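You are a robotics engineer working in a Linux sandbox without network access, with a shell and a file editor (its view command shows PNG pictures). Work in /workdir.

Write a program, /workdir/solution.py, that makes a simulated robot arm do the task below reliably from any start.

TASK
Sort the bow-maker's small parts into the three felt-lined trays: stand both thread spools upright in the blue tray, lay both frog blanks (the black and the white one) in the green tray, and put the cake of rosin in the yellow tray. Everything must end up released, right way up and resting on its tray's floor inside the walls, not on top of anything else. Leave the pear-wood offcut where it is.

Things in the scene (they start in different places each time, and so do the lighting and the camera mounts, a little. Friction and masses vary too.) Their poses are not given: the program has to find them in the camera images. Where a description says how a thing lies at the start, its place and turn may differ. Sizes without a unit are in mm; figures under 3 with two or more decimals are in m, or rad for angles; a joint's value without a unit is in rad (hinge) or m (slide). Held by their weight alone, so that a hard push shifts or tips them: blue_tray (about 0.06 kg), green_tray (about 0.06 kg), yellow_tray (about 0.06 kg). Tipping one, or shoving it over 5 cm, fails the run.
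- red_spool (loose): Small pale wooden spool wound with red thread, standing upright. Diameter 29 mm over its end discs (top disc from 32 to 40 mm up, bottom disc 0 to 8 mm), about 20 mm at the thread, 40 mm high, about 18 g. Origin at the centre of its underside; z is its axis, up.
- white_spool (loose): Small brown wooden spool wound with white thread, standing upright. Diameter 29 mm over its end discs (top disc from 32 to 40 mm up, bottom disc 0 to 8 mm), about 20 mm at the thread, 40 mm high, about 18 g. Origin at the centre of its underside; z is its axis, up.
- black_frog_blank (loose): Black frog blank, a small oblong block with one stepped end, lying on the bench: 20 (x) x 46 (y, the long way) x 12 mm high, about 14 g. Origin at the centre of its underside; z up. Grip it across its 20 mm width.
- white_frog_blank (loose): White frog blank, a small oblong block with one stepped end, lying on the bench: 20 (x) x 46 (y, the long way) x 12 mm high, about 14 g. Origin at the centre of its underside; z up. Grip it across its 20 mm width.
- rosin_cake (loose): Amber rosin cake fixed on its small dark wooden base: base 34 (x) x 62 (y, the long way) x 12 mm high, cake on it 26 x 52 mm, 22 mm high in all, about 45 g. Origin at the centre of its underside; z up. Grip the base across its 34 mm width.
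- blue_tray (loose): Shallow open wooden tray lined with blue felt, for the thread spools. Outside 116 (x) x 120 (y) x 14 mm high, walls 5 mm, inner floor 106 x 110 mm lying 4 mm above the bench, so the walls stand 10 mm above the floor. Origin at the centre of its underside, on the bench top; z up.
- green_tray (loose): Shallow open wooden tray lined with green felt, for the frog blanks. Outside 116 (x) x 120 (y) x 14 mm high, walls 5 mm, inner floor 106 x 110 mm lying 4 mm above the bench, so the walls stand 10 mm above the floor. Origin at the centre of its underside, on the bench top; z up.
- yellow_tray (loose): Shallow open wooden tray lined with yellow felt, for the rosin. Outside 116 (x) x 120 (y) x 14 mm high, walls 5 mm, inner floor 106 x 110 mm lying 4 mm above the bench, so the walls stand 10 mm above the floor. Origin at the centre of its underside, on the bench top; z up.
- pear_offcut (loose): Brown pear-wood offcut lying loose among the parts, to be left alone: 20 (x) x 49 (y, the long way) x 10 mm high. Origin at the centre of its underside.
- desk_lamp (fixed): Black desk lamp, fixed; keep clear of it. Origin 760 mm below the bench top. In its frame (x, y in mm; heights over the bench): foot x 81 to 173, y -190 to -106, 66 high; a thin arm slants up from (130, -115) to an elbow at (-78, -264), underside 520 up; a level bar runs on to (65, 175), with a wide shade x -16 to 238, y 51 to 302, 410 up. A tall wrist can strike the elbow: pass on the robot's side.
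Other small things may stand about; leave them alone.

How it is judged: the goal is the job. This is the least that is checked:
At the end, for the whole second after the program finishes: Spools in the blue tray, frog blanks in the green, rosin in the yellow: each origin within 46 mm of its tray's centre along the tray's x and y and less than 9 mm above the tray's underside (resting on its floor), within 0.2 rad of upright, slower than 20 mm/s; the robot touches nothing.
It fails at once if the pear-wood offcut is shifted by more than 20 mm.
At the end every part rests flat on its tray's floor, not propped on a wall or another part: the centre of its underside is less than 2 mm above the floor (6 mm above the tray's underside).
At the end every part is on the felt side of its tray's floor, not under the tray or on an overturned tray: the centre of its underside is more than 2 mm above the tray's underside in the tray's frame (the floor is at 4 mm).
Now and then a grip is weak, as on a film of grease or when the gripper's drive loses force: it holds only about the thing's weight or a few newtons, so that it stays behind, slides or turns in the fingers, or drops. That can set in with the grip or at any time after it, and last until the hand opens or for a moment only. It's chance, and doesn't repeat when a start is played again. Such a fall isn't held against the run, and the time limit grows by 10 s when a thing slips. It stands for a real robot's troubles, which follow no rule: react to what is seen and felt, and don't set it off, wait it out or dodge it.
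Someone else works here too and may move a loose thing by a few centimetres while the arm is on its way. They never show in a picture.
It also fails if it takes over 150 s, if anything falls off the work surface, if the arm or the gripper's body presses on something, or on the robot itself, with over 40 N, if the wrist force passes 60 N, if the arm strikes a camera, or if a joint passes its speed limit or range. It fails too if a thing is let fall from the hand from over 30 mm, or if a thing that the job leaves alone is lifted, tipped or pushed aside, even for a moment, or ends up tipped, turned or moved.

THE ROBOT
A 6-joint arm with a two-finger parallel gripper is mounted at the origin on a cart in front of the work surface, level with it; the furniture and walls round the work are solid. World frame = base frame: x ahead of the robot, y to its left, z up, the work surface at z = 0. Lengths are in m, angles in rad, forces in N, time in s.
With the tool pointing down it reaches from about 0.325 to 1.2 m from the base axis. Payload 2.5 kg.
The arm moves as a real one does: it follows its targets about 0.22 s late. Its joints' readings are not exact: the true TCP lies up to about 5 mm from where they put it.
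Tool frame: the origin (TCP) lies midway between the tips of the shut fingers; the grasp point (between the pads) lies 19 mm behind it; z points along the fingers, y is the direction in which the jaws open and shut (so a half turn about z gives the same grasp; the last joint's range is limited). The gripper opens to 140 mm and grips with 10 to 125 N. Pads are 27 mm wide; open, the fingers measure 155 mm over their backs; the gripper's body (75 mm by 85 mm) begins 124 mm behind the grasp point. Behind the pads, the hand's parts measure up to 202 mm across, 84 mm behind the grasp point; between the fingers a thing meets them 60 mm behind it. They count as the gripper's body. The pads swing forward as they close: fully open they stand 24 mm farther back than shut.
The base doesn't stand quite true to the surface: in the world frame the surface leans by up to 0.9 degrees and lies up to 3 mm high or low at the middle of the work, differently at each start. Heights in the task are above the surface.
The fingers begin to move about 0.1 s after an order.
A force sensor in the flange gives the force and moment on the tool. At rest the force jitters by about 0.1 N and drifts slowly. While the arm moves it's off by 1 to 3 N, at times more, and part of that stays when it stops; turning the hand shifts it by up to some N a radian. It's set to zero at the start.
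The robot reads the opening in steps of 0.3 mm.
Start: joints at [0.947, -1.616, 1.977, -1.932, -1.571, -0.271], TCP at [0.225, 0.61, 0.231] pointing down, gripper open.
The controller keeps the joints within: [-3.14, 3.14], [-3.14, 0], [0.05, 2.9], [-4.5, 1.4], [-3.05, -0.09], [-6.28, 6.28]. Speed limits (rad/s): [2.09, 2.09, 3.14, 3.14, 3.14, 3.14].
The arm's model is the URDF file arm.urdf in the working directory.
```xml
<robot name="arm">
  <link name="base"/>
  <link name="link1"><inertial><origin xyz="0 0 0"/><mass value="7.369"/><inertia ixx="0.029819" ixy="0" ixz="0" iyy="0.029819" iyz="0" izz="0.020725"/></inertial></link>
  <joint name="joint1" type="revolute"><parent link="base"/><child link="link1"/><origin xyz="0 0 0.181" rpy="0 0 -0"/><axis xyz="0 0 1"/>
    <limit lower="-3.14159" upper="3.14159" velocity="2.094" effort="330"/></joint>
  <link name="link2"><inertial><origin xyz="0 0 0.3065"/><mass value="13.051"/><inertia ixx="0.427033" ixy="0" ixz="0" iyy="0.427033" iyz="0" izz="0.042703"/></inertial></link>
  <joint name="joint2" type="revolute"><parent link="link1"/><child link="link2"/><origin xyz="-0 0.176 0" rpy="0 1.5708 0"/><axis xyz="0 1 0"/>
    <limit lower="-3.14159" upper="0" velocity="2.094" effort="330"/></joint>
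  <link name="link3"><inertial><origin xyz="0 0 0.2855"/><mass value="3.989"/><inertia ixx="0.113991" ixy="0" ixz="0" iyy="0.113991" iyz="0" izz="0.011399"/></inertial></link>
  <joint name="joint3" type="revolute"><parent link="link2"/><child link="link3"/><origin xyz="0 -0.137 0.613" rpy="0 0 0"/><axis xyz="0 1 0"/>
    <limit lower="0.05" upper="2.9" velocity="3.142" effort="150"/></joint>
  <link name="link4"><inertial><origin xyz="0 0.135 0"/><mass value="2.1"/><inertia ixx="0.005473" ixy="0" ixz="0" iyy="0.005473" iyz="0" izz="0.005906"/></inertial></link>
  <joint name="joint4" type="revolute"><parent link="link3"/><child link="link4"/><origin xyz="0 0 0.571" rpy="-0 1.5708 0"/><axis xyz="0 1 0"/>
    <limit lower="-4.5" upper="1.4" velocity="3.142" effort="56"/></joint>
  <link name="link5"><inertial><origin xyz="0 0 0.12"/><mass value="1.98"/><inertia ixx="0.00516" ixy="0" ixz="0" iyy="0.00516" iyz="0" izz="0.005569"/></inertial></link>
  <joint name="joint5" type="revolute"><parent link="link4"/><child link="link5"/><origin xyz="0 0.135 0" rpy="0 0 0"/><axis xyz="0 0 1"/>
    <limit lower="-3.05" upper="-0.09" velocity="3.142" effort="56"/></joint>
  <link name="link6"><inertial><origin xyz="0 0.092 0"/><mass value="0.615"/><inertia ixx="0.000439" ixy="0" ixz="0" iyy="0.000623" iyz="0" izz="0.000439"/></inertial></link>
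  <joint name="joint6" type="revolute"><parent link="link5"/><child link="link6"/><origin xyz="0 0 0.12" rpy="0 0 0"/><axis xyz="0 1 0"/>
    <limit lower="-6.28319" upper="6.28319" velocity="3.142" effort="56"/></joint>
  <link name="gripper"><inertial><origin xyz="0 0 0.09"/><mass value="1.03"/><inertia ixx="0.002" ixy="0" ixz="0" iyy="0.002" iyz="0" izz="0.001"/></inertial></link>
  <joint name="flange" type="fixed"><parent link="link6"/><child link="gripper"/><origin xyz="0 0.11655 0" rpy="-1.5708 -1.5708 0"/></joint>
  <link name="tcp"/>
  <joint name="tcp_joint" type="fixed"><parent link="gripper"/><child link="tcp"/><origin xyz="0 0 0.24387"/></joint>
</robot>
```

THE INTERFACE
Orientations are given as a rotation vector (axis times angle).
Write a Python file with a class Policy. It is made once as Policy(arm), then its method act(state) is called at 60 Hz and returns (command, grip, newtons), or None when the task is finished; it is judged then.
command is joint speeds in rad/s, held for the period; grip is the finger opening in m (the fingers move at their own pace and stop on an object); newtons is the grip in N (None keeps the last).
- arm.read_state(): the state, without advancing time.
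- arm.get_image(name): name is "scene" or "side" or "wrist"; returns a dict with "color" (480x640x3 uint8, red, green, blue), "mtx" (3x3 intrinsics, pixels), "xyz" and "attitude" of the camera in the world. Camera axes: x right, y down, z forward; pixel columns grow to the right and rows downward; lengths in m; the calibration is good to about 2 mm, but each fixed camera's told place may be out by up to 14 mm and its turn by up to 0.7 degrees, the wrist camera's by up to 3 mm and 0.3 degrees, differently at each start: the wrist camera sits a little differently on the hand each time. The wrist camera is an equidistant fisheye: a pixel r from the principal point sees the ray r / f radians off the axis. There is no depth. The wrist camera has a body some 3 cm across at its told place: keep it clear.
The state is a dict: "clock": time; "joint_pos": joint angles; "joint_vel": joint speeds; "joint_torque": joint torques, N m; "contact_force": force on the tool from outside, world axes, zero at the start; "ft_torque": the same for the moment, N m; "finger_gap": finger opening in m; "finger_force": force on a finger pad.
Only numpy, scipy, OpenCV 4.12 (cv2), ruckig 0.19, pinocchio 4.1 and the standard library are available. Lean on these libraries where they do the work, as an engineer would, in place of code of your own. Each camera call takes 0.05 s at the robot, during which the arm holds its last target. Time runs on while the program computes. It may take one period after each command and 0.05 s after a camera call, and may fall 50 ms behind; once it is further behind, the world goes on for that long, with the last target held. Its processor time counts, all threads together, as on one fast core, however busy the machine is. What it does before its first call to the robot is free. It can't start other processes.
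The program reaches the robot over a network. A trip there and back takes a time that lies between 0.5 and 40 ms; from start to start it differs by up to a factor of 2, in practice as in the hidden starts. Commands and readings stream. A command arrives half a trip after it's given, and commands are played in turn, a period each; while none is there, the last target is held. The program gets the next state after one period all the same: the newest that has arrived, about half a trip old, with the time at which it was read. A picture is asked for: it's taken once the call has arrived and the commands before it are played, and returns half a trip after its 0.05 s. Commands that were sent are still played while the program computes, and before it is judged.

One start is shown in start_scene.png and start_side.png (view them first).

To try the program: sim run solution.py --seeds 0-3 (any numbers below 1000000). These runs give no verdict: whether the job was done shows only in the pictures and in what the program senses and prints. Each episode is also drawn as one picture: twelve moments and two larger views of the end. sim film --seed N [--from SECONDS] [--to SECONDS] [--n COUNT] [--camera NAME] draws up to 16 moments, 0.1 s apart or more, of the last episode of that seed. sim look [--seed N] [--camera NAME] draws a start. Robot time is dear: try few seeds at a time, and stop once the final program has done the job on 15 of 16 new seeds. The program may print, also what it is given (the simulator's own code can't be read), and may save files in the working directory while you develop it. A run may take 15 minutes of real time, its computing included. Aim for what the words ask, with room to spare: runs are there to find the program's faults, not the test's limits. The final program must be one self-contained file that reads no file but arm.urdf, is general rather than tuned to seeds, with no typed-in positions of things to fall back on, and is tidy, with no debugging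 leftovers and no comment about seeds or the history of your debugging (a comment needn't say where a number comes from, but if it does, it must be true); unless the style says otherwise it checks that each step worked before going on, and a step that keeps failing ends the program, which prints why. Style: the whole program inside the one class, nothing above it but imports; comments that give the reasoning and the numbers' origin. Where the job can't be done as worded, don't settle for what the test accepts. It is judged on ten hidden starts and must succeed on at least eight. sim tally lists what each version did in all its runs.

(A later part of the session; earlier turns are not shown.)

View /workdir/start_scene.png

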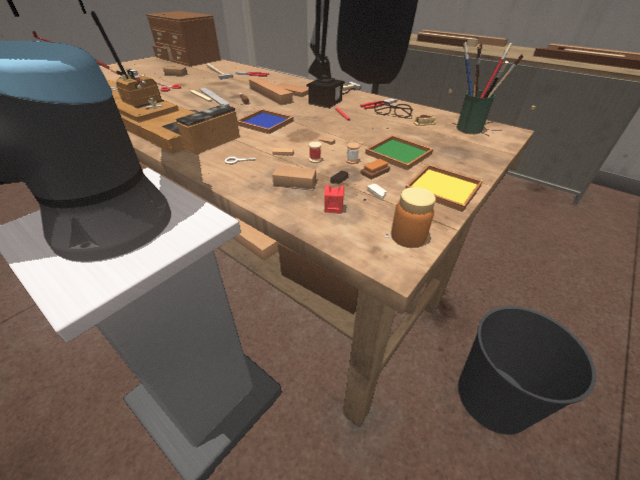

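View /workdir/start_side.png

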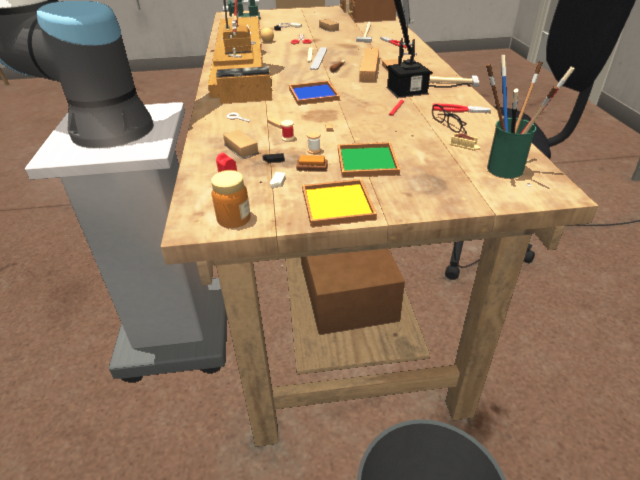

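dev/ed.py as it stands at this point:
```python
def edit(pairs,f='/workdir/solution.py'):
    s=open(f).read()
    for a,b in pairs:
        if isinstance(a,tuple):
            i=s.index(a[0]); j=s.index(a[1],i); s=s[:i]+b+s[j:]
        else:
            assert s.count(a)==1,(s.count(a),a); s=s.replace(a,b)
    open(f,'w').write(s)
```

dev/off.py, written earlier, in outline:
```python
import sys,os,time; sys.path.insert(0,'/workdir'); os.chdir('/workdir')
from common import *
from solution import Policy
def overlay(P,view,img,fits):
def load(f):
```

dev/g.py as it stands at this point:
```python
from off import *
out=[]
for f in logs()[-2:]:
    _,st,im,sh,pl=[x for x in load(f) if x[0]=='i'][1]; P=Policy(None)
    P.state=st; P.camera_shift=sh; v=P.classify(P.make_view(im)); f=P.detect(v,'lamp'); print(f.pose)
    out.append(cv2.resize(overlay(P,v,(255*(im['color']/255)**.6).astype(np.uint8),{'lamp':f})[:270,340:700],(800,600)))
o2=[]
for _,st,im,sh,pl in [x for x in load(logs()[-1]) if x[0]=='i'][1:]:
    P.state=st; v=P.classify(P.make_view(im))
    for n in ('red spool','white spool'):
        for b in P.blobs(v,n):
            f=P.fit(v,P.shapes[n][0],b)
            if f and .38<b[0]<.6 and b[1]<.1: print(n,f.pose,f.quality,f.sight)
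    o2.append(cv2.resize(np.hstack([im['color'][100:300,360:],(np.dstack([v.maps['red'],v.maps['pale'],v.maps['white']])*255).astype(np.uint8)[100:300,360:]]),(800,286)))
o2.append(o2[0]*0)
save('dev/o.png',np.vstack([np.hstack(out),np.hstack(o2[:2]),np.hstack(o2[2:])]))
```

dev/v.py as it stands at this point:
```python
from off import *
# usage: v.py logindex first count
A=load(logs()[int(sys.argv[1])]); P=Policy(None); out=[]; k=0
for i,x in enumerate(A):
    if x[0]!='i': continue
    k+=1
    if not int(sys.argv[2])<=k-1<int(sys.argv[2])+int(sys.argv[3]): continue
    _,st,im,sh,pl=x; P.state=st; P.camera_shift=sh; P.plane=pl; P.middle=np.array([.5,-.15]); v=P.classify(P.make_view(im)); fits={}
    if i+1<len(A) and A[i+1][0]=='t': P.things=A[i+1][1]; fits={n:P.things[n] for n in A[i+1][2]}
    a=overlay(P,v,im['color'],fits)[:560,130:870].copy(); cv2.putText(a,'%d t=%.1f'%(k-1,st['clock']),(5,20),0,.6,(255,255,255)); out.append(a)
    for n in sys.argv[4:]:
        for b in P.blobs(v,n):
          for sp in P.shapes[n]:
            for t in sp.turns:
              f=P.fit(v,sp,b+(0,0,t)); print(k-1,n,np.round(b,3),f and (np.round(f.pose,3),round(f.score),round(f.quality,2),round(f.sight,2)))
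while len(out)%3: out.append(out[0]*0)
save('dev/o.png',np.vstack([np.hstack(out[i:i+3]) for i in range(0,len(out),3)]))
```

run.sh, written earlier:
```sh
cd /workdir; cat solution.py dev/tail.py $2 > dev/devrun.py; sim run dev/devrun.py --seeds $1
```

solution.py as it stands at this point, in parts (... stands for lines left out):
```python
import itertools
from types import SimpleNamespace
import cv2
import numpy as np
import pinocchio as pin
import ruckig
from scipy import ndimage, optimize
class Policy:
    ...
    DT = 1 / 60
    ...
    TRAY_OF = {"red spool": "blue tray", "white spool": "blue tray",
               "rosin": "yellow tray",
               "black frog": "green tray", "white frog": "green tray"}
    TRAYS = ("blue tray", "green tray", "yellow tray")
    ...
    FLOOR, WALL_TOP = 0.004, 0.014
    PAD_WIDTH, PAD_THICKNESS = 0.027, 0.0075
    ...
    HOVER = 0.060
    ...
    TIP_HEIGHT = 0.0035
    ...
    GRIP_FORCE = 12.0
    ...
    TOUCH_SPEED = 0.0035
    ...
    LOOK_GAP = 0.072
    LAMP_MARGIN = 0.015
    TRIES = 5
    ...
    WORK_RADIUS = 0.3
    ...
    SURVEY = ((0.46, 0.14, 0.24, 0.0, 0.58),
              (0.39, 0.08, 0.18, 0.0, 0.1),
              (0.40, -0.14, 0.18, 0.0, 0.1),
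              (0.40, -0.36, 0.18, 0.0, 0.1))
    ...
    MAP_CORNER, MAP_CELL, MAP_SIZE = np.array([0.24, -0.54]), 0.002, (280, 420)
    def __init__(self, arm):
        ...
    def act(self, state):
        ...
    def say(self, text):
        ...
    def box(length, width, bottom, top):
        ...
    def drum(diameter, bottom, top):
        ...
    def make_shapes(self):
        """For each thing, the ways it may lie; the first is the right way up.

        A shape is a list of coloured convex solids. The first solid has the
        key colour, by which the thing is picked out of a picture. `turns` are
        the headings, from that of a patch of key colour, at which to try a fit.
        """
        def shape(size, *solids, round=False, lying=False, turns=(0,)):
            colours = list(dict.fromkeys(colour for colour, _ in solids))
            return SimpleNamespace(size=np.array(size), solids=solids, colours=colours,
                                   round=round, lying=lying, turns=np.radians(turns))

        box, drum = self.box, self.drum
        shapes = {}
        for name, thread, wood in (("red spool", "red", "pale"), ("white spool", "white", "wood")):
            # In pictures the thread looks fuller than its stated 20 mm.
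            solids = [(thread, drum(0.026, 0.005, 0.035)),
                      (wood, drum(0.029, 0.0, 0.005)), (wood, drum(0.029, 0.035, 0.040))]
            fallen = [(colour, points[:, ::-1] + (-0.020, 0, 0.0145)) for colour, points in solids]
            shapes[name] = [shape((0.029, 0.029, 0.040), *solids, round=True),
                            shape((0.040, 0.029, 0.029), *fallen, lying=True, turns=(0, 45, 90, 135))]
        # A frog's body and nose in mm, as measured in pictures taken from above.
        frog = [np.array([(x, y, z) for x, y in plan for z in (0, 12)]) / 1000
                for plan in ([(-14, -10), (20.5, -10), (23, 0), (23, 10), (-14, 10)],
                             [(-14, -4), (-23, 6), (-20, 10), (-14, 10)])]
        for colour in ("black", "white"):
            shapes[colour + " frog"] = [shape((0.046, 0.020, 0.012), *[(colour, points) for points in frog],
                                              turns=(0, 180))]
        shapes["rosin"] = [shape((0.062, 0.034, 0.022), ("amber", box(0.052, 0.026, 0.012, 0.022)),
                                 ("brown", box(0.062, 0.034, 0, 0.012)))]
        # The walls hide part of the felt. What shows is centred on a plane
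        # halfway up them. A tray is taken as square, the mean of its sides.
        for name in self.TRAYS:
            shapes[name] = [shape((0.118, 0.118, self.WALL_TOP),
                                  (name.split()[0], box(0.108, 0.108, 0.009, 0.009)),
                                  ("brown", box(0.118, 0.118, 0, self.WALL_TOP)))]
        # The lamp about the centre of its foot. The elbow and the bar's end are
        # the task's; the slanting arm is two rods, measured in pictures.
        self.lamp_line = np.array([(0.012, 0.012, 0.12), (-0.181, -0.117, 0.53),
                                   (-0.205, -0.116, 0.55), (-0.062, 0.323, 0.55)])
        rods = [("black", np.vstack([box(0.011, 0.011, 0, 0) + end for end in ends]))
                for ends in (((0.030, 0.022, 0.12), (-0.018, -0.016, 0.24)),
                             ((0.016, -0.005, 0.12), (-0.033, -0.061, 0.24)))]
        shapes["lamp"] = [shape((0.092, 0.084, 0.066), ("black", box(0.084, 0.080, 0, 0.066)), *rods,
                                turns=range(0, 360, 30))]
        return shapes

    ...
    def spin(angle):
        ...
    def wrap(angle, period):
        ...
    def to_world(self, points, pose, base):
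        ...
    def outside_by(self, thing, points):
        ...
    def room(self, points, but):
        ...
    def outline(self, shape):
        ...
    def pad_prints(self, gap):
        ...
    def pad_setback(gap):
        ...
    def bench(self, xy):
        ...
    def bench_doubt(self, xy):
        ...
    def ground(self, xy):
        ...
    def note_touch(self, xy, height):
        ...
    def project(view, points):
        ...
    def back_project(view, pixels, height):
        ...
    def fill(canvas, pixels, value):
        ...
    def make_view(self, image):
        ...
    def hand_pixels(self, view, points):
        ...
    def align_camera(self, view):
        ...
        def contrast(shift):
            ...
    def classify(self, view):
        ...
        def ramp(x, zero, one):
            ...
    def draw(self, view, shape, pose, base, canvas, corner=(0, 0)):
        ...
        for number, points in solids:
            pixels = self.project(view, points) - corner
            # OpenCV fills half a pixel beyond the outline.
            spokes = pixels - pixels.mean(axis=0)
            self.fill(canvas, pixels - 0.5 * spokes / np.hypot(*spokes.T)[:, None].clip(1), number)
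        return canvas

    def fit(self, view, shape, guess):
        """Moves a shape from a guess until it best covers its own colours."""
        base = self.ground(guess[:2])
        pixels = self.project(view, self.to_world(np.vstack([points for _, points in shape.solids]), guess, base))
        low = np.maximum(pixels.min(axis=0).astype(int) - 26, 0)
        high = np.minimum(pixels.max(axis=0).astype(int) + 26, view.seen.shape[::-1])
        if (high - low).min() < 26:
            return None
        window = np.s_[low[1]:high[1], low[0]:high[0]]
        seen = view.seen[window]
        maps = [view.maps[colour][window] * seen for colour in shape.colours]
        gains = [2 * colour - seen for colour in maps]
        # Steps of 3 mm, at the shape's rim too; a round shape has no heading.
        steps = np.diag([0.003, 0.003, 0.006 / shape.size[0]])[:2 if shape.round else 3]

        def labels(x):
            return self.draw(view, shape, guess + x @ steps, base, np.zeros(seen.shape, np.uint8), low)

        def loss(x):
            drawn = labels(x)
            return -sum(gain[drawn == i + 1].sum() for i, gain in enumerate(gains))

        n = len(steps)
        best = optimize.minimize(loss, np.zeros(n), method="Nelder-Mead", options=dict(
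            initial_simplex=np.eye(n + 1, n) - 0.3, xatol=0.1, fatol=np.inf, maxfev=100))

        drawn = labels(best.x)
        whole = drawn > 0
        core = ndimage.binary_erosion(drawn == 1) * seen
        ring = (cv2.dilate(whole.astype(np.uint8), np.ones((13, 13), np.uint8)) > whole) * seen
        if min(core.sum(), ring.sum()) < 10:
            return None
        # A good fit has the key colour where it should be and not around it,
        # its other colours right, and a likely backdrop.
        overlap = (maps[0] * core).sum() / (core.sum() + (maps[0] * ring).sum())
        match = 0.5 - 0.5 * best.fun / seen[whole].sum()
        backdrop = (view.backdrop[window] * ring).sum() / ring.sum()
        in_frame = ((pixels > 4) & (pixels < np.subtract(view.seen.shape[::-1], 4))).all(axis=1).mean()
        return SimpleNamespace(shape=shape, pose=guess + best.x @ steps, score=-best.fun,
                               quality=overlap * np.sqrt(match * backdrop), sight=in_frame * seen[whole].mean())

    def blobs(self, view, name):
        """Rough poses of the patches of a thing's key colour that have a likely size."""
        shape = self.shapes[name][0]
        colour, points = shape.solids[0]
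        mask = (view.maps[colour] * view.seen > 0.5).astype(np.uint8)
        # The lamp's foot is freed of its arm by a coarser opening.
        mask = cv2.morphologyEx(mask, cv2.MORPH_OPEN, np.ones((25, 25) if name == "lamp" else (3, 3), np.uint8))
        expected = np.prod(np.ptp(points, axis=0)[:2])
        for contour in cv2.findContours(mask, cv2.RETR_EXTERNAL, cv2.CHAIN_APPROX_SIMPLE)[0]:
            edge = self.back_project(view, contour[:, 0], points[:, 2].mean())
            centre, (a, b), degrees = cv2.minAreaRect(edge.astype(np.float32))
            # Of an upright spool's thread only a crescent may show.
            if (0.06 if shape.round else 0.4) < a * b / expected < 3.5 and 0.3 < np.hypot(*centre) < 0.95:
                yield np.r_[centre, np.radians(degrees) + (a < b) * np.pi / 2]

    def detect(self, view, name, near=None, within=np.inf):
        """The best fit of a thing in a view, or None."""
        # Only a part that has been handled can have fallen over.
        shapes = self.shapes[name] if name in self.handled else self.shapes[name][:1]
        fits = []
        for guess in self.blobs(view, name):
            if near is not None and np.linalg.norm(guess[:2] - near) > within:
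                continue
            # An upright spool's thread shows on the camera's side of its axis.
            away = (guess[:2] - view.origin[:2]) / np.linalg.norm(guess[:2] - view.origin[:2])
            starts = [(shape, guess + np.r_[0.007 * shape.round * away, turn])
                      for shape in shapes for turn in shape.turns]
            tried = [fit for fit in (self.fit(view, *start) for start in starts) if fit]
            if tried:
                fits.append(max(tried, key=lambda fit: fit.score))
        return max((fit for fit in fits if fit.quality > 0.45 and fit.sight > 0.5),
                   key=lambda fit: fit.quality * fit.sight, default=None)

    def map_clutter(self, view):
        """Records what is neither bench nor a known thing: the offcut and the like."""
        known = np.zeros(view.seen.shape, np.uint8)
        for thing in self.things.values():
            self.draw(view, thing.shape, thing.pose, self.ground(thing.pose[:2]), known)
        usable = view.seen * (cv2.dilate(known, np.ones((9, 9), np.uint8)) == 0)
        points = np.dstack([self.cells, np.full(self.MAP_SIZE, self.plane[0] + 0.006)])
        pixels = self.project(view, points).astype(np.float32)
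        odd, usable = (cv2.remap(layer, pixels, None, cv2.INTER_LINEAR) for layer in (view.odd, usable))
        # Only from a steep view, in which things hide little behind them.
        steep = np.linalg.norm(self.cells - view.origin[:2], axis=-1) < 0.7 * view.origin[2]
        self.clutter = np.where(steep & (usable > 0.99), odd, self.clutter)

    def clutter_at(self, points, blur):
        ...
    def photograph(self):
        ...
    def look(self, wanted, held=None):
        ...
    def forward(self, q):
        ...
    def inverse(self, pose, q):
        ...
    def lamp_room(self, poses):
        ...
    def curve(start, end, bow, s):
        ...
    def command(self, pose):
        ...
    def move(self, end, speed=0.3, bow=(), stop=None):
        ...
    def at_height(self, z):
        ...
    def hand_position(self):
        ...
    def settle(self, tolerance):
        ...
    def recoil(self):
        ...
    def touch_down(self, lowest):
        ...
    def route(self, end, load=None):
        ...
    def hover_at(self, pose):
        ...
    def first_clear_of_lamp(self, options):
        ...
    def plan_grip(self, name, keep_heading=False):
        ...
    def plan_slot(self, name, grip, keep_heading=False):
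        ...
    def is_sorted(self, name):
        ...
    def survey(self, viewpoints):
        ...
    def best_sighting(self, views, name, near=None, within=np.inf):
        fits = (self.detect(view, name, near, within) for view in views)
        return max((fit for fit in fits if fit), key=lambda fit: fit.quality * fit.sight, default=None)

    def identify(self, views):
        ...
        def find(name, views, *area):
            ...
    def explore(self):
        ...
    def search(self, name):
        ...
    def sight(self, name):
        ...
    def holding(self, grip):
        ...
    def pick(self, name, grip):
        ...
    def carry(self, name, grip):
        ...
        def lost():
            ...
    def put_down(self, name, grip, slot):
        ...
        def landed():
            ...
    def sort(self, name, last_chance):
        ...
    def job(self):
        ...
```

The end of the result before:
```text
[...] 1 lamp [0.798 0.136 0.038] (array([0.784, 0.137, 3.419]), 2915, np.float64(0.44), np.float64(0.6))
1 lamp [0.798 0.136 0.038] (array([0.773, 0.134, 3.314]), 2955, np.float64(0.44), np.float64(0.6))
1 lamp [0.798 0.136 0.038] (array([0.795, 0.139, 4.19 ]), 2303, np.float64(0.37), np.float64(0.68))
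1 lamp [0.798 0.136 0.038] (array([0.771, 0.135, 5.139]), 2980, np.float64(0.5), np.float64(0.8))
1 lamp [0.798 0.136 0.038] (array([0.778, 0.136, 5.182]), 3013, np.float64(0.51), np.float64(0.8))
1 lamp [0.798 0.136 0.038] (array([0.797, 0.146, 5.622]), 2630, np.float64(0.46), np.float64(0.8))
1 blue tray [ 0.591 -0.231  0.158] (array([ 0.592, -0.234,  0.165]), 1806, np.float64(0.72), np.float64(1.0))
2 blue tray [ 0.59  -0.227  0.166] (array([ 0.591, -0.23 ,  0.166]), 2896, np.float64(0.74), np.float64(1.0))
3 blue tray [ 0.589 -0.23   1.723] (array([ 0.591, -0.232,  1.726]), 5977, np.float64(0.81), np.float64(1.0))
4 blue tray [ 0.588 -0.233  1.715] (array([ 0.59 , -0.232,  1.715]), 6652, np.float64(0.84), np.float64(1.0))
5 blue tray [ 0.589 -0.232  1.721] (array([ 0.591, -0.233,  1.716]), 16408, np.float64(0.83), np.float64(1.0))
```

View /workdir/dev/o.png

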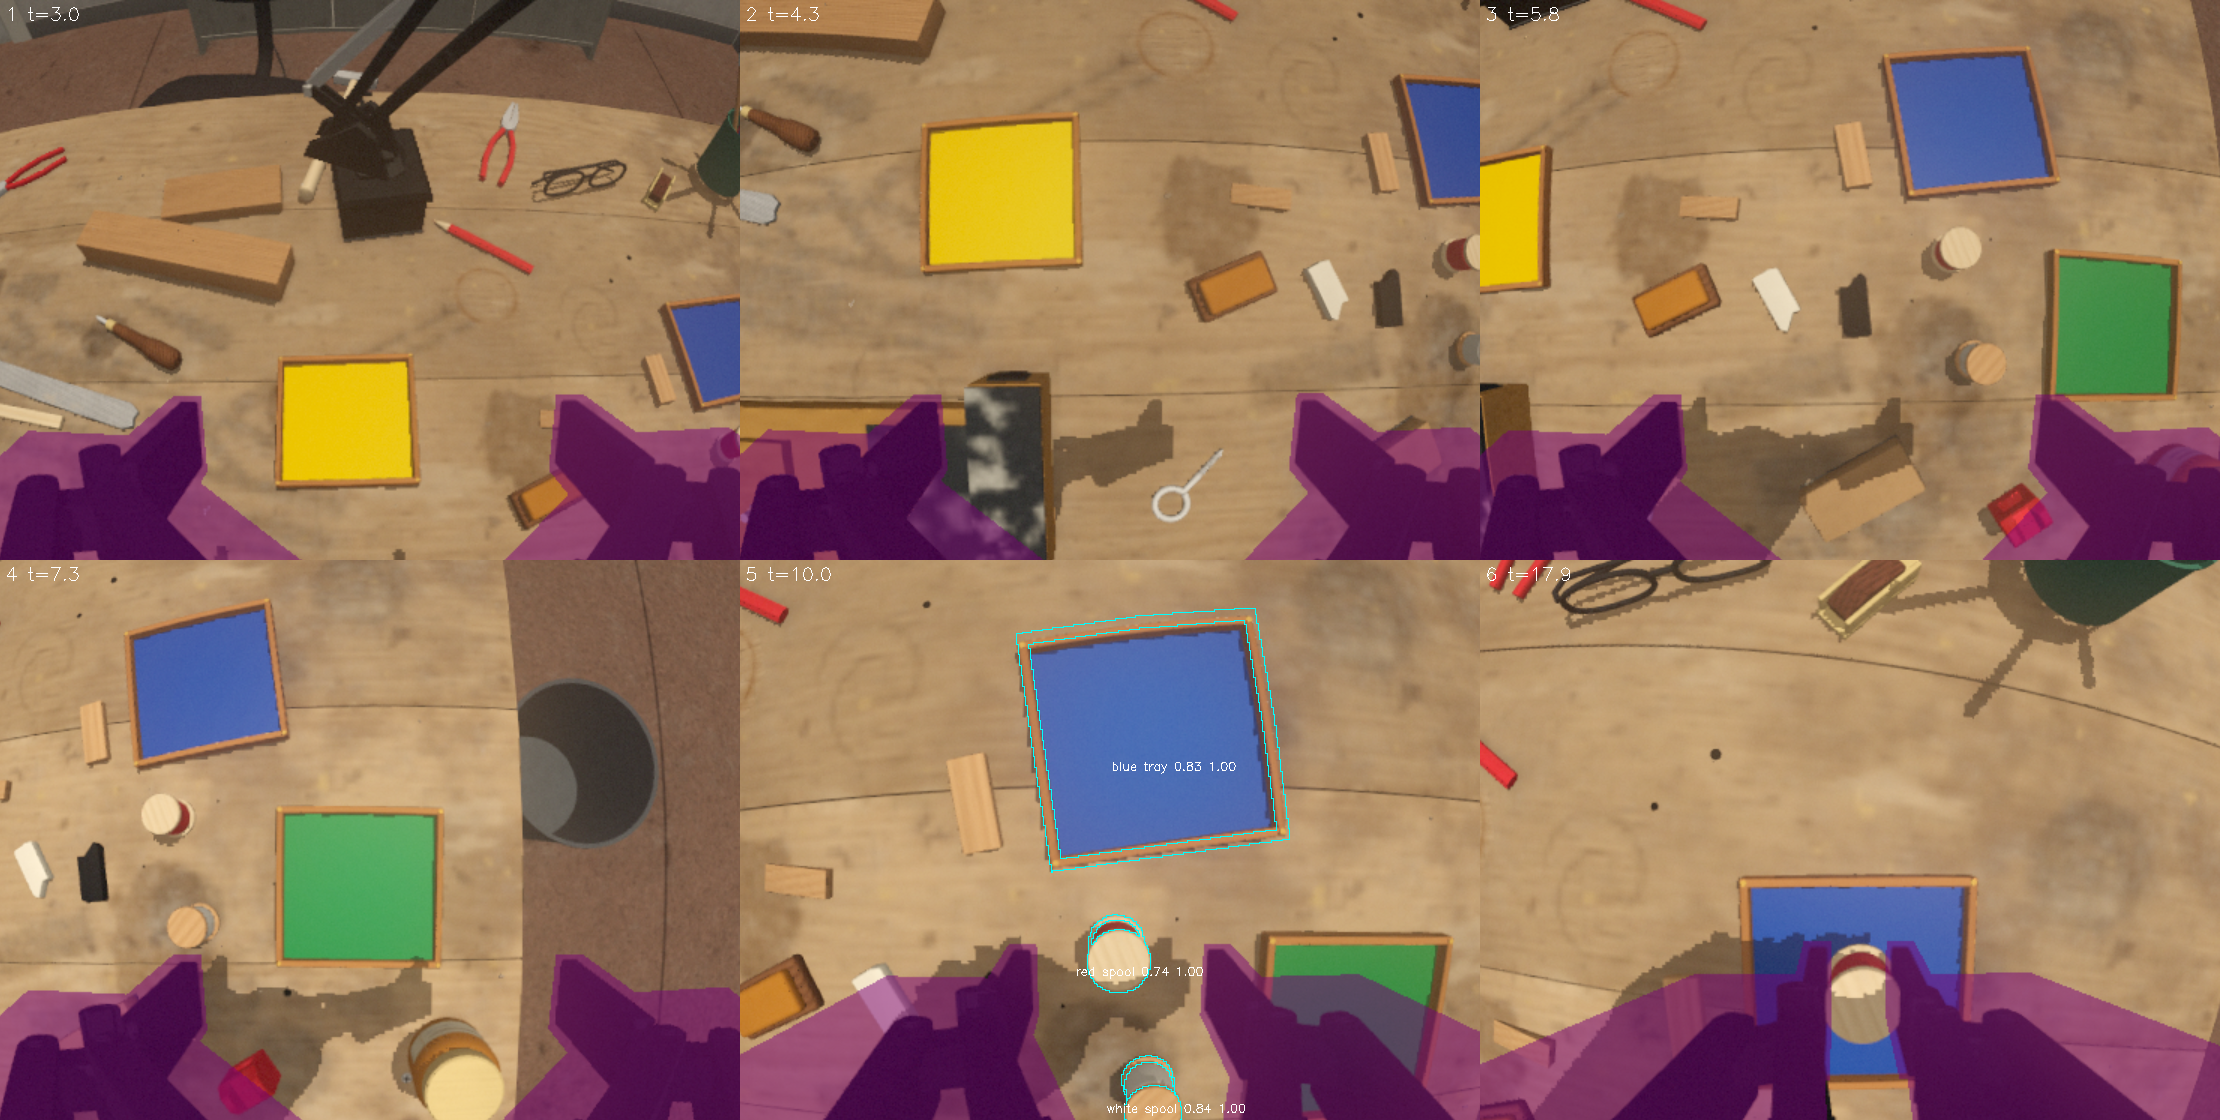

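```bash
cd /workdir; cat > dev/e4.py <<'E'
from ed import edit
edit([
("def fit(self, view, shape, guess):","def fit(self, view, shape, guess, rounds=3):"),
("""        drawn = labels(best.x)
""","""        pose = guess + best.x @ steps
        if rounds > 1 and np.abs(best.x).max() > 2.5:
            # It has come near the window's edge: go on in a new window.
            return self.fit(view, shape, pose, rounds - 1)

        drawn = labels(best.x)
"""),
("pose=guess + best.x @ steps, score","pose=pose, score"),
("fatol=np.inf, maxfev=100))\n\n","fatol=np.inf, maxfev=100))\n"),
(("    def detect(","    def map_clutter("),'''    def detect(self, view, name, near=None, within=np.inf):
        """The best fit of a thing in a view, or None."""
        # Only a part that has been handled can have fallen over.
        shapes = self.shapes[name] if name in self.handled else self.shapes[name][:1]
        guesses = [guess for guess in self.blobs(view, name)
                   if near is None or np.linalg.norm(guess[:2] - near) < within]
        # Under the hand, too little of a tray shows for a guess of its own.
        tracked = name in self.TRAYS and name in self.things
        if tracked:
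            guesses.append(self.things[name].pose)
        fits = []
        for guess in guesses:
            # An upright spool's thread shows on the camera's side of its axis.
            away = (guess[:2] - view.origin[:2]) / np.linalg.norm(guess[:2] - view.origin[:2])
            tried = (self.fit(view, shape, guess + np.r_[0.007 * shape.round * away, turn])
                     for shape in shapes for turn in shape.turns)
            fits.append(max(filter(None, tried), key=lambda fit: fit.score, default=None))
        return max((fit for fit in fits if fit and fit.quality > 0.45 and fit.sight > (0.15 if tracked else 0.5)),
                   key=lambda fit: fit.quality * fit.sight, default=None)

'''),
("return max((fit for fit in fits if fit), key","return max(filter(None, fits), key"),
])
E
cd dev; python3 e4.py; cd ..; cat > dev/g.py <<'E'
from off import *
for f in logs()[1:]:
    _,st,im,sh,pl=[x for x in load(f) if x[0]=='i'][1]; P=Policy(None)
    P.state=st; P.camera_shift=sh; v=P.classify(P.make_view(im)); t=time.time(); f=P.detect(v,'lamp'); print(f and (f.pose,f.quality,f.sight,f.score),time.time()-t)
    f=P.fit(v,P.shapes['lamp'][0],np.array([.757,.126,.11])); print('   true',f.pose,f.quality,f.score)
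    b=[b for b in P.blobs(v,'lamp') if b[1]>0][0]; print([(round(f.pose[2]%6.283,2),round(f.score)) for f in [P.fit(v,P.shapes['lamp'][0],b+(0,0,t)) for t in P.shapes['lamp'][0].turns] if f])
E
python3 dev/g.py
```

```text
(array([0.75781297, 0.12851987, 1.72810964]), np.float64(0.5210448450000082), np.float64(0.8), np.float64(4289.8759765625)) 0.6619997024536133
   true [0.75830576 0.12670806 0.15606669] 0.6395855920730421 5517.24267578125
[(np.float64(0.34), 3719), (np.float64(0.62), 3791), (np.float64(0.66), 3806), (np.float64(1.73), 4290), (np.float64(1.74), 4290), (np.float64(3.31), 3923), (np.float64(3.44), 3666), (np.float64(3.31), 3917), (np.float64(3.3), 3927), (np.float64(5.19), 3411), (np.float64(4.94), 3581), (np.float64(5.58), 3106)]
(array([0.75767163, 0.13068577, 1.5664326 ]), np.float64(0.6012013380963367), np.float64(0.6), np.float64(3696.0478515625)) 1.309187889099121
   true [0.75565489 0.13062112 0.16832769] 0.6688057104213848 4942.23828125
[(np.float64(0.36), 2981), (np.float64(0.88), 3158), (np.float64(0.88), 3158), (np.float64(1.57), 3696), (np.float64(1.53), 3687), (np.float64(3.32), 2957), (np.float64(3.4), 2926), (np.float64(3.34), 2958), (np.float64(4.19), 2303), (np.float64(5.14), 2985), (np.float64(5.2), 3030), (np.float64(5.59), 2623)]
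(array([0.75767163, 0.13068577, 1.5664326 ]), np.float64(0.6012013380963367), np.float64(0.6), np.float64(3696.0478515625)) 1.8310611248016357
   true [0.75565489 0.13062112 0.16832769] 0.6688057104213848 4942.23828125
[(np.float64(0.36), 2981), (np.float64(0.88), 3158), (np.float64(0.88), 3158), (np.float64(1.57), 3696), (np.float64(1.53), 3687), (np.float64(3.32), 2957), (np.float64(3.4), 2926), (np.float64(3.34), 2958), (np.float64(4.19), 2303), (np.float64(5.14), 2985), (np.float64(5.2), 3030), (np.float64(5.59), 2623)]
```

```bash
cd /workdir; cat > dev/e5.py <<'E'
from ed import edit
edit([
("turns=range(0, 360, 30)","turns=range(0, 360, 45)"),
("""            # Of an upright spool's thread""","""            if name == "lamp":
                # Its bracket swells the patch, but the near edge is the foot's, on the bench.
                near_edge = np.linalg.norm(self.back_project(view, contour[:, 0], 0) - view.origin[:2], axis=1).min()
                away = centre - view.origin[:2]
                centre = view.origin[:2] + away / np.linalg.norm(away) * (near_edge + shape.size[0] / 2)
            # Of an upright spool's thread"""),
])
E
cd dev; python3 e5.py; cd ..; python3 dev/g.py;  time sh dev/run.sh 1
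```

```text
(array([0.75763998, 0.12855639, 1.73415381]), np.float64(0.5224008521060027), np.float64(0.8), np.float64(4289.25)) 0.6575522422790527
   true [0.75830576 0.12670806 0.15606669] 0.6395855920730421 5517.24267578125
[(np.float64(0.68), 3805), (np.float64(0.66), 3807), (np.float64(1.74), 4281), (np.float64(1.73), 4289), (np.float64(3.31), 3924), (np.float64(3.3), 3925), (np.float64(4.93), 3596), (np.float64(5.23), 3353)]
(array([0.75758941, 0.1303735 , 1.57317777]), np.float64(0.6031340991026372), np.float64(0.6), np.float64(3695.7216796875)) 0.8071415424346924
   true [0.75565489 0.13062112 0.16832769] 0.6688057104213848 4942.23828125
[(np.float64(0.29), 2982), (np.float64(0.92), 3150), (np.float64(1.57), 3696), (np.float64(1.55), 3691), (np.float64(3.43), 2919), (np.float64(3.32), 2965), (np.float64(5.21), 3020), (np.float64(5.2), 3025)]
(array([0.75758941, 0.1303735 , 1.57317777]), np.float64(0.6031340991026372), np.float64(0.6), np.float64(3695.7216796875)) 0.9546618461608887
   true [0.75565489 0.13062112 0.16832769] 0.6688057104213848 4942.23828125
[(np.float64(0.29), 2982), (np.float64(0.92), 3150), (np.float64(1.57), 3696), (np.float64(1.55), 3691), (np.float64(3.43), 2919), (np.float64(3.32), 2965), (np.float64(5.21), 3020), (np.float64(5.2), 3025)]
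seed 1: ran (118.31 s, 2.47 s of it while the program computed)
  peaks (forces smoothed over 0.04 s; joint_speed as a share of its limit): {'wrist_N': 46.37, 'joint_speed': 0.43}
  printed:
    dev/log/1799218204991.pkl
       7.3 s     cam [1.1 1.7 1.8] lamp [875. -50. 530.] blue tray(590 -232 q0.84) green tray(431 -351 q0.94) yellow tray(521 162 q0.93) red spool(484 -213 q0.87) white spool(408 -231 q0.79) rosin(451 -9 q0.90) black frog(444 -142 q0.87) white frog(451 -87 q0.94)
      10.0 s     look red spool(484 -215 98 q0.74 s1.00)
      10.0 s     pick red spool yaw 0 gap 45 cost 0.00 doubtful False
      14.8 s     touch -0.6 doubt 9.6
      15.6 s     gap 26.3 F 11.7
      17.9 s     look blue tray(590 -235 99 q0.58 s0.57)
      21.6 s     touch -1.8 doubt 3.5
      22.8 s     look red spool(611 -232 109 q0.73 s1.00)
      22.8 s  the red spool is in its tray
      24.4 s     look white spool(405 -232 98 q0.62 s1.00)
      24.4 s     pick white spool yaw 0 gap 45 cost 0.01 doubtful False
      26.9 s     touch 0.6 doubt 2.6
      27.7 s     gap 26.9 F 11.7
      30.2 s     look blue tray(588 -234 98 q0.63 s0.81)
      32.9 s     touch -0.4 doubt 1.6
      34.1 s     look 
      34.1 s  the white spool is not yet in its tray
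      35.9 s     look rosin(451 -12 112 q0.77 s1.00)
      35.9 s     pick rosin yaw 22 gap 78 cost 0.63 doubtful False
      39.2 s     touch 0.0 doubt 4.9
      40.1 s     gap 61.3 F 12.2
      42.7 s     look yellow tray(524 160 92 q0.55 s0.80)
      45.7 s     touch -0.5 doubt 3.1
      46.9 s     look rosin(525 160 94 q0.91 s1.00)
      46.9 s  the rosin is in its tray
      48.8 s     look black frog(445 -143 186 q0.88 s1.00)
      48.8 s     pick black frog yaw 6 gap 36 cost 0.02 doubtful False
      51.1 s     touch 0.0 doubt 1.4
      52.0 s     gap 19.0 F 14.7
      54.3 s     look green tray(429 -351 89 q0.79 s0.60)
      56.4 s     touch -0.0 doubt 1.7
      57.7 s     look black frog(430 -328 179 q0.81 s1.00)
      57.7 s  the black frog is in its tray
      59.4 s     look white frog(451 -89 29 q0.91 s1.00)
      59.4 s     pick white frog yaw 29 gap 36 cost 0.04 doubtful False
      61.7 s     touch 0.0 doubt 1.2
      62.5 s     gap 19.0 F 14.7
      65.4 s     look green tray(429 -353 89 q0.69 s0.60)
      67.5 s     touch 0.1 doubt 1.5
      68.8 s     look white frog(429 -374 359 q0.93 s1.00)
      68.8 s  the white frog is in its tray
      70.3 s     look 
      70.3 s  searching for the white spool
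      79.5 s     look 
      79.5 s  searching for the white spool
      88.0 s     look white spool(439 -375 163 q0.53 s1.00 LYING)
      88.0 s     pick white spool yaw -17 gap 37 cost 0.73 doubtful True
      94.7 s     touch 0.2 doubt 1.4
      95.5 s  the fingers closed to 19 mm on the white spool
      95.5 s     gap 19.0 F 13.8
      96.8 s     look white spool(436 -375 145 q0.53 s1.00 LYING)
      96.8 s  the white spool is not yet in its tray
      97.5 s     look white frog(428 -371 344 q0.97 s1.00)
      97.5 s     pick white frog yaw -16 gap 36 cost 2.70 doubtful True
     103.7 s     touch 0.1 doubt 1.3
     104.6 s     gap 19.0 F 14.7
     106.3 s     look green tray(430 -352 89 q0.76 s0.63)
     110.9 s     look white frog(429 -332 359 q0.84 s1.00)
     110.9 s  the white frog is not yet in its tray
     111.4 s     look 
     111.4 s  searching for the black frog
     117.0 s  giving up: the black frog is lost
seed 1 drawn, picture: /workdir/pics/film_14_1.png
1 run

real	6m47.844s
user	0m0.083s
sys	0m0.034s
```

```bash
cd /workdir; python3 dev/v.py -1 8 6 'white spool' | grep -E '^(8|10) '; cat > dev/g2.py <<'E'
from off import *
_,st,im,sh,pl=[x for x in load(logs()[-1]) if x[0]=='i'][1]; P=Policy(None)
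P.state=st; P.camera_shift=sh; v=P.classify(P.make_view(im)); print(list(P.blobs(v,'lamp')))
save('dev/o2.png',(v.maps['black']*255).astype(np.uint8)[...,None].repeat(3,2))
A=[x for x in load(logs()[-1]) if x[0]=='s']; ph=None
for x in A:
    if x[4]!=ph and x[1]['clock']<35: print(round(x[1]['clock'],2),x[4],np.round(x[2][2]*1e3,1),np.round(fk(x[1]['joint_pos'])[0][2]*1e3,1),np.round(x[1]['contact_force'],1),x[1]['finger_gap'])
    ph=x[4]
F=np.array([np.linalg.norm(x[1]['contact_force']) for x in A]); print([(round(A[i][1]['clock'],1),round(F[i])) for i in range(1,len(F)-1) if F[i]>12 and F[i]>=F[i-1] and F[i]>F[i+1]])
E
python3 dev/g2.py
```

View /workdir/dev/o.png

View /workdir/dev/o2.png

```text
8 white spool [ 0.418 -0.23   1.706] (array([ 0.405, -0.232,  1.706]), 1478, np.float64(0.61), np.float64(1.0))
8 white spool [ 0.418 -0.23   1.706] None
8 white spool [ 0.418 -0.23   1.706] (array([ 0.419, -0.239,  2.697]), -1399, np.float64(0.02), np.float64(1.0))
8 white spool [ 0.418 -0.23   1.706] (array([ 0.422, -0.232,  3.203]), -1270, np.float64(0.03), np.float64(1.0))
8 white spool [ 0.418 -0.23   1.706] (array([ 0.421, -0.226,  3.526]), -1257, np.float64(0.03), np.float64(1.0))
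8 white spool [ 0.451 -0.095  0.505] (array([ 0.443, -0.085,  0.505]), -812, np.float64(0.27), np.float64(1.0))
8 white spool [ 0.451 -0.095  0.505] (array([ 0.453, -0.09 ,  0.215]), 261, np.float64(0.57), np.float64(1.0))
8 white spool [ 0.451 -0.095  0.505] (array([ 0.453, -0.09 ,  0.184]), 259, np.float64(0.56), np.float64(1.0))
8 white spool [ 0.451 -0.095  0.505] (array([ 0.454, -0.09 ,  3.337]), 260, np.float64(0.56), np.float64(1.0))
8 white spool [ 0.451 -0.095  0.505] (array([ 0.453, -0.09 ,  3.351]), 267, np.float64(0.57), np.float64(1.0))
10 white spool [ 0.578 -0.234  1.825] (array([ 0.567, -0.238,  1.825]), 842, np.float64(0.31), np.float64(1.0))
10 white spool [ 0.578 -0.234  1.825] None
10 white spool [ 0.578 -0.234  1.825] (array([ 0.582, -0.244,  2.802]), -1324, np.float64(0.04), np.float64(1.0))
10 white spool [ 0.578 -0.234  1.825] (array([ 0.576, -0.235,  3.404]), -1332, np.float64(0.04), np.float64(1.0))
10 white spool [ 0.578 -0.234  1.825] (array([ 0.573, -0.228,  4.023]), -1329, np.float64(0.04), np.float64(1.0))
10 white spool [0.769 0.101 1.195] (array([0.781, 0.119, 1.195]), 138, np.float64(0.06), np.float64(0.22))
10 white spool [0.769 0.101 1.195] (array([0.78, 0.11, 2.65]), 181, np.float64(0.02), np.float64(0.42))
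10 white spool [0.769 0.101 1.195] (array([0.78 , 0.111, 2.674]), 185, np.float64(0.01), np.float64(0.42))
10 white spool [0.769 0.101 1.195] (array([0.779, 0.109, 2.723]), 188, np.float64(0.02), np.float64(0.42))
10 white spool [0.769 0.101 1.195] (array([0.779, 0.11 , 2.706]), 186, np.float64(0.02), np.float64(0.46))
[array([ 0.85500151, -0.33314961,  2.69667098]), array([0.79746527, 0.13635251, 0.03805559])]
0.0 explore/move 231.2 231.2 [0. 0. 0.] 0.140128
2.66 explore/survey/photograph/settle 240.0 249.8 [-4.5 -0.6  0. ] 0.140128
3.01 explore/survey/move 240.0 240.4 [-6.3  0.3 -1.5] 0.140128
4.04 explore/survey/photograph/settle 180.0 188.3 [-4.4  0.8 -0.5] 0.140128
4.34 explore/survey/move 180.0 180.6 [-4.3  0.   0.1] 0.140128
5.47 explore/survey/photograph/settle 180.0 180.2 [-4.9 -1.2 -0.1] 0.140128
5.83 explore/survey/move 180.0 180.0 [-4.6  0.  -0.1] 0.140128
6.96 explore/survey/photograph/settle 180.0 180.6 [-6.8 -0.   0.2] 0.140128
7.33 explore/move 180.0 180.0 [-4.8 -0.1 -0. ] 0.140128
8.71 sort/sight/hover_at/move 80.0 103.3 [-4.6 -0.5 -1.6] 0.140128
9.69 sort/sight/look/look/photograph/settle 60.0 62.9 [-2.5  0.9  0.5] 0.07187600000000001
10.03 sort/pick/pick/move 60.0 60.2 [-4.4 -0.3 -0.1] 0.07187600000000001
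10.36 sort/pick/pick/settle 60.0 60.0 [-4.4 -0.4  0. ] 0.051642
10.39 sort/pick/pick/move 60.0 60.0 [-4.4 -0.4 -0.1] 0.045904
11.24 sort/pick/pick/settle 8.2 17.3 [-4.4  0.7  0.2] 0.044998
11.57 sort/pick/pick/touch_down 8.1 8.6 [-4.1 -0.2  0.4] 0.044998
14.74 sort/pick/pick/touch_down/recoil -2.0 -2.0 [-5.7  0.8  5.1] 0.044998
14.78 sort/pick/pick/move -1.0 -2.1 [-7.1  2.2  9.1] 0.044998
15.21 sort/pick/pick/settle 2.6 0.5 [-4.6 -0.5 -0.4] 0.044998
15.61 sort/carry/move 2.6 2.5 [-4.2 -0.  -0.5] 0.026274000000000002
17.64 sort/carry/look/look/photograph/settle 59.2 59.3 [-4.3 -0.3 -0.5] 0.026274000000000002
17.93 sort/put_down/move 59.2 59.2 [-3.9 -0.1 -0.1] 0.026274000000000002
19.44 sort/put_down/settle 10.1 15.6 [-3.5 -0.5 -0.1] 0.026274000000000002
19.73 sort/put_down/touch_down 10.1 10.6 [-4.2 -0.3  0.1] 0.026274000000000002
21.52 sort/put_down/touch_down/recoil 4.8 4.8 [-4.6 -0.1  3.9] 0.026274000000000002
21.56 sort/settle 5.8 4.7 [-4.4 -0.2  5. ] 0.026274000000000002
21.77 sort/hover_at/move 5.8 5.1 [-3.6 -0.5  0.4] 0.040166
22.54 sort/look/look/photograph/settle 57.9 46.3 [-3.6 -0.2  0.3] 0.041072000000000004
22.82 sort/sight/hover_at/move 57.9 56.9 [-3.4 -0.4  0. ] 0.071272
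24.07 sort/sight/look/look/photograph/settle 59.9 60.4 [-5.7  0.7 -0.4] 0.07187600000000001
24.4 sort/pick/pick/move 59.9 60.0 [-4.  -0.1 -0.2] 0.07187600000000001
24.71 sort/pick/pick/settle 59.9 59.9 [-4.   0.  -0.4] 0.05587
24.76 sort/pick/pick/move 59.9 59.9 [-3.7  0.2 -0.2] 0.045904
25.66 sort/pick/pick/settle 1.0 10.8 [-4.2 -0.3 -0.3] 0.044998
26.01 sort/pick/pick/touch_down 1.0 1.5 [-4.2  0.2  0.4] 0.044998
26.86 sort/pick/pick/touch_down/recoil -1.0 -1.0 [-5.4  1.1  5.8] 0.044998
26.89 sort/pick/pick/move -0.0 -1.1 [-7.5  2.6 10.9] 0.044998
27.32 sort/pick/pick/settle 3.6 1.5 [-4.2 -0.2 -0.1] 0.044998
27.73 sort/carry/move 3.6 3.5 [-4.4  0.1 -0.6] 0.026878000000000003
29.91 sort/carry/look/look/photograph/settle 57.2 57.6 [-3.1 -1.1 -0.2] 0.026878000000000003
30.21 sort/put_down/move 57.2 57.2 [-4.1  0.  -0.5] 0.026878000000000003
31.68 sort/put_down/settle 7.3 13.3 [-3.9 -0.6 -0.6] 0.026878000000000003
31.98 sort/put_down/touch_down 7.3 7.8 [-3.8 -0.1  0.1] 0.026878000000000003
32.83 sort/put_down/touch_down/recoil 5.3 5.3 [-4.8  0.2  3.8] 0.026878000000000003
32.87 sort/settle 6.3 5.3 [-4.4  0.4  5.3] 0.026878000000000003
33.08 sort/hover_at/move 6.3 5.6 [-4.3 -0.5  0.6] 0.040166
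33.85 sort/look/look/photograph/settle 58.3 46.8 [-2.9 -0.2  0.8] 0.041072000000000004
34.13 sort/sight/hover_at/move 58.3 57.3 [-3.7 -0.6 -0.1] 0.071272
[(14.9, 22), (27.0, 25), (39.3, 26), (51.2, 24), (61.8, 24), (94.7, 13), (103.8, 13), (107.6, 41), (107.7, 43), (107.7, 43), (107.7, 40), (107.8, 40), (107.8, 44), (107.9, 51), (107.9, 46), (108.0, 49), (108.1, 47), (108.2, 47), (108.2, 47), (108.3, 47), (108.3, 45), (108.4, 45), (108.4, 45), (108.5, 45), (108.5, 45), (108.5, 45), (108.6, 45), (108.6, 45), (108.7, 45), (108.7, 45), (108.8, 45), (108.9, 45), (108.9, 45), (109.0, 45), (109.1, 45), (109.1, 45), (109.1, 45), (109.2, 45), (109.2, 45), (109.2, 45), (109.3, 45), (109.3, 45), (109.4, 45), (109.4, 45), (109.5, 45), (109.5, 45), (109.6, 45), (109.6, 45)]
```

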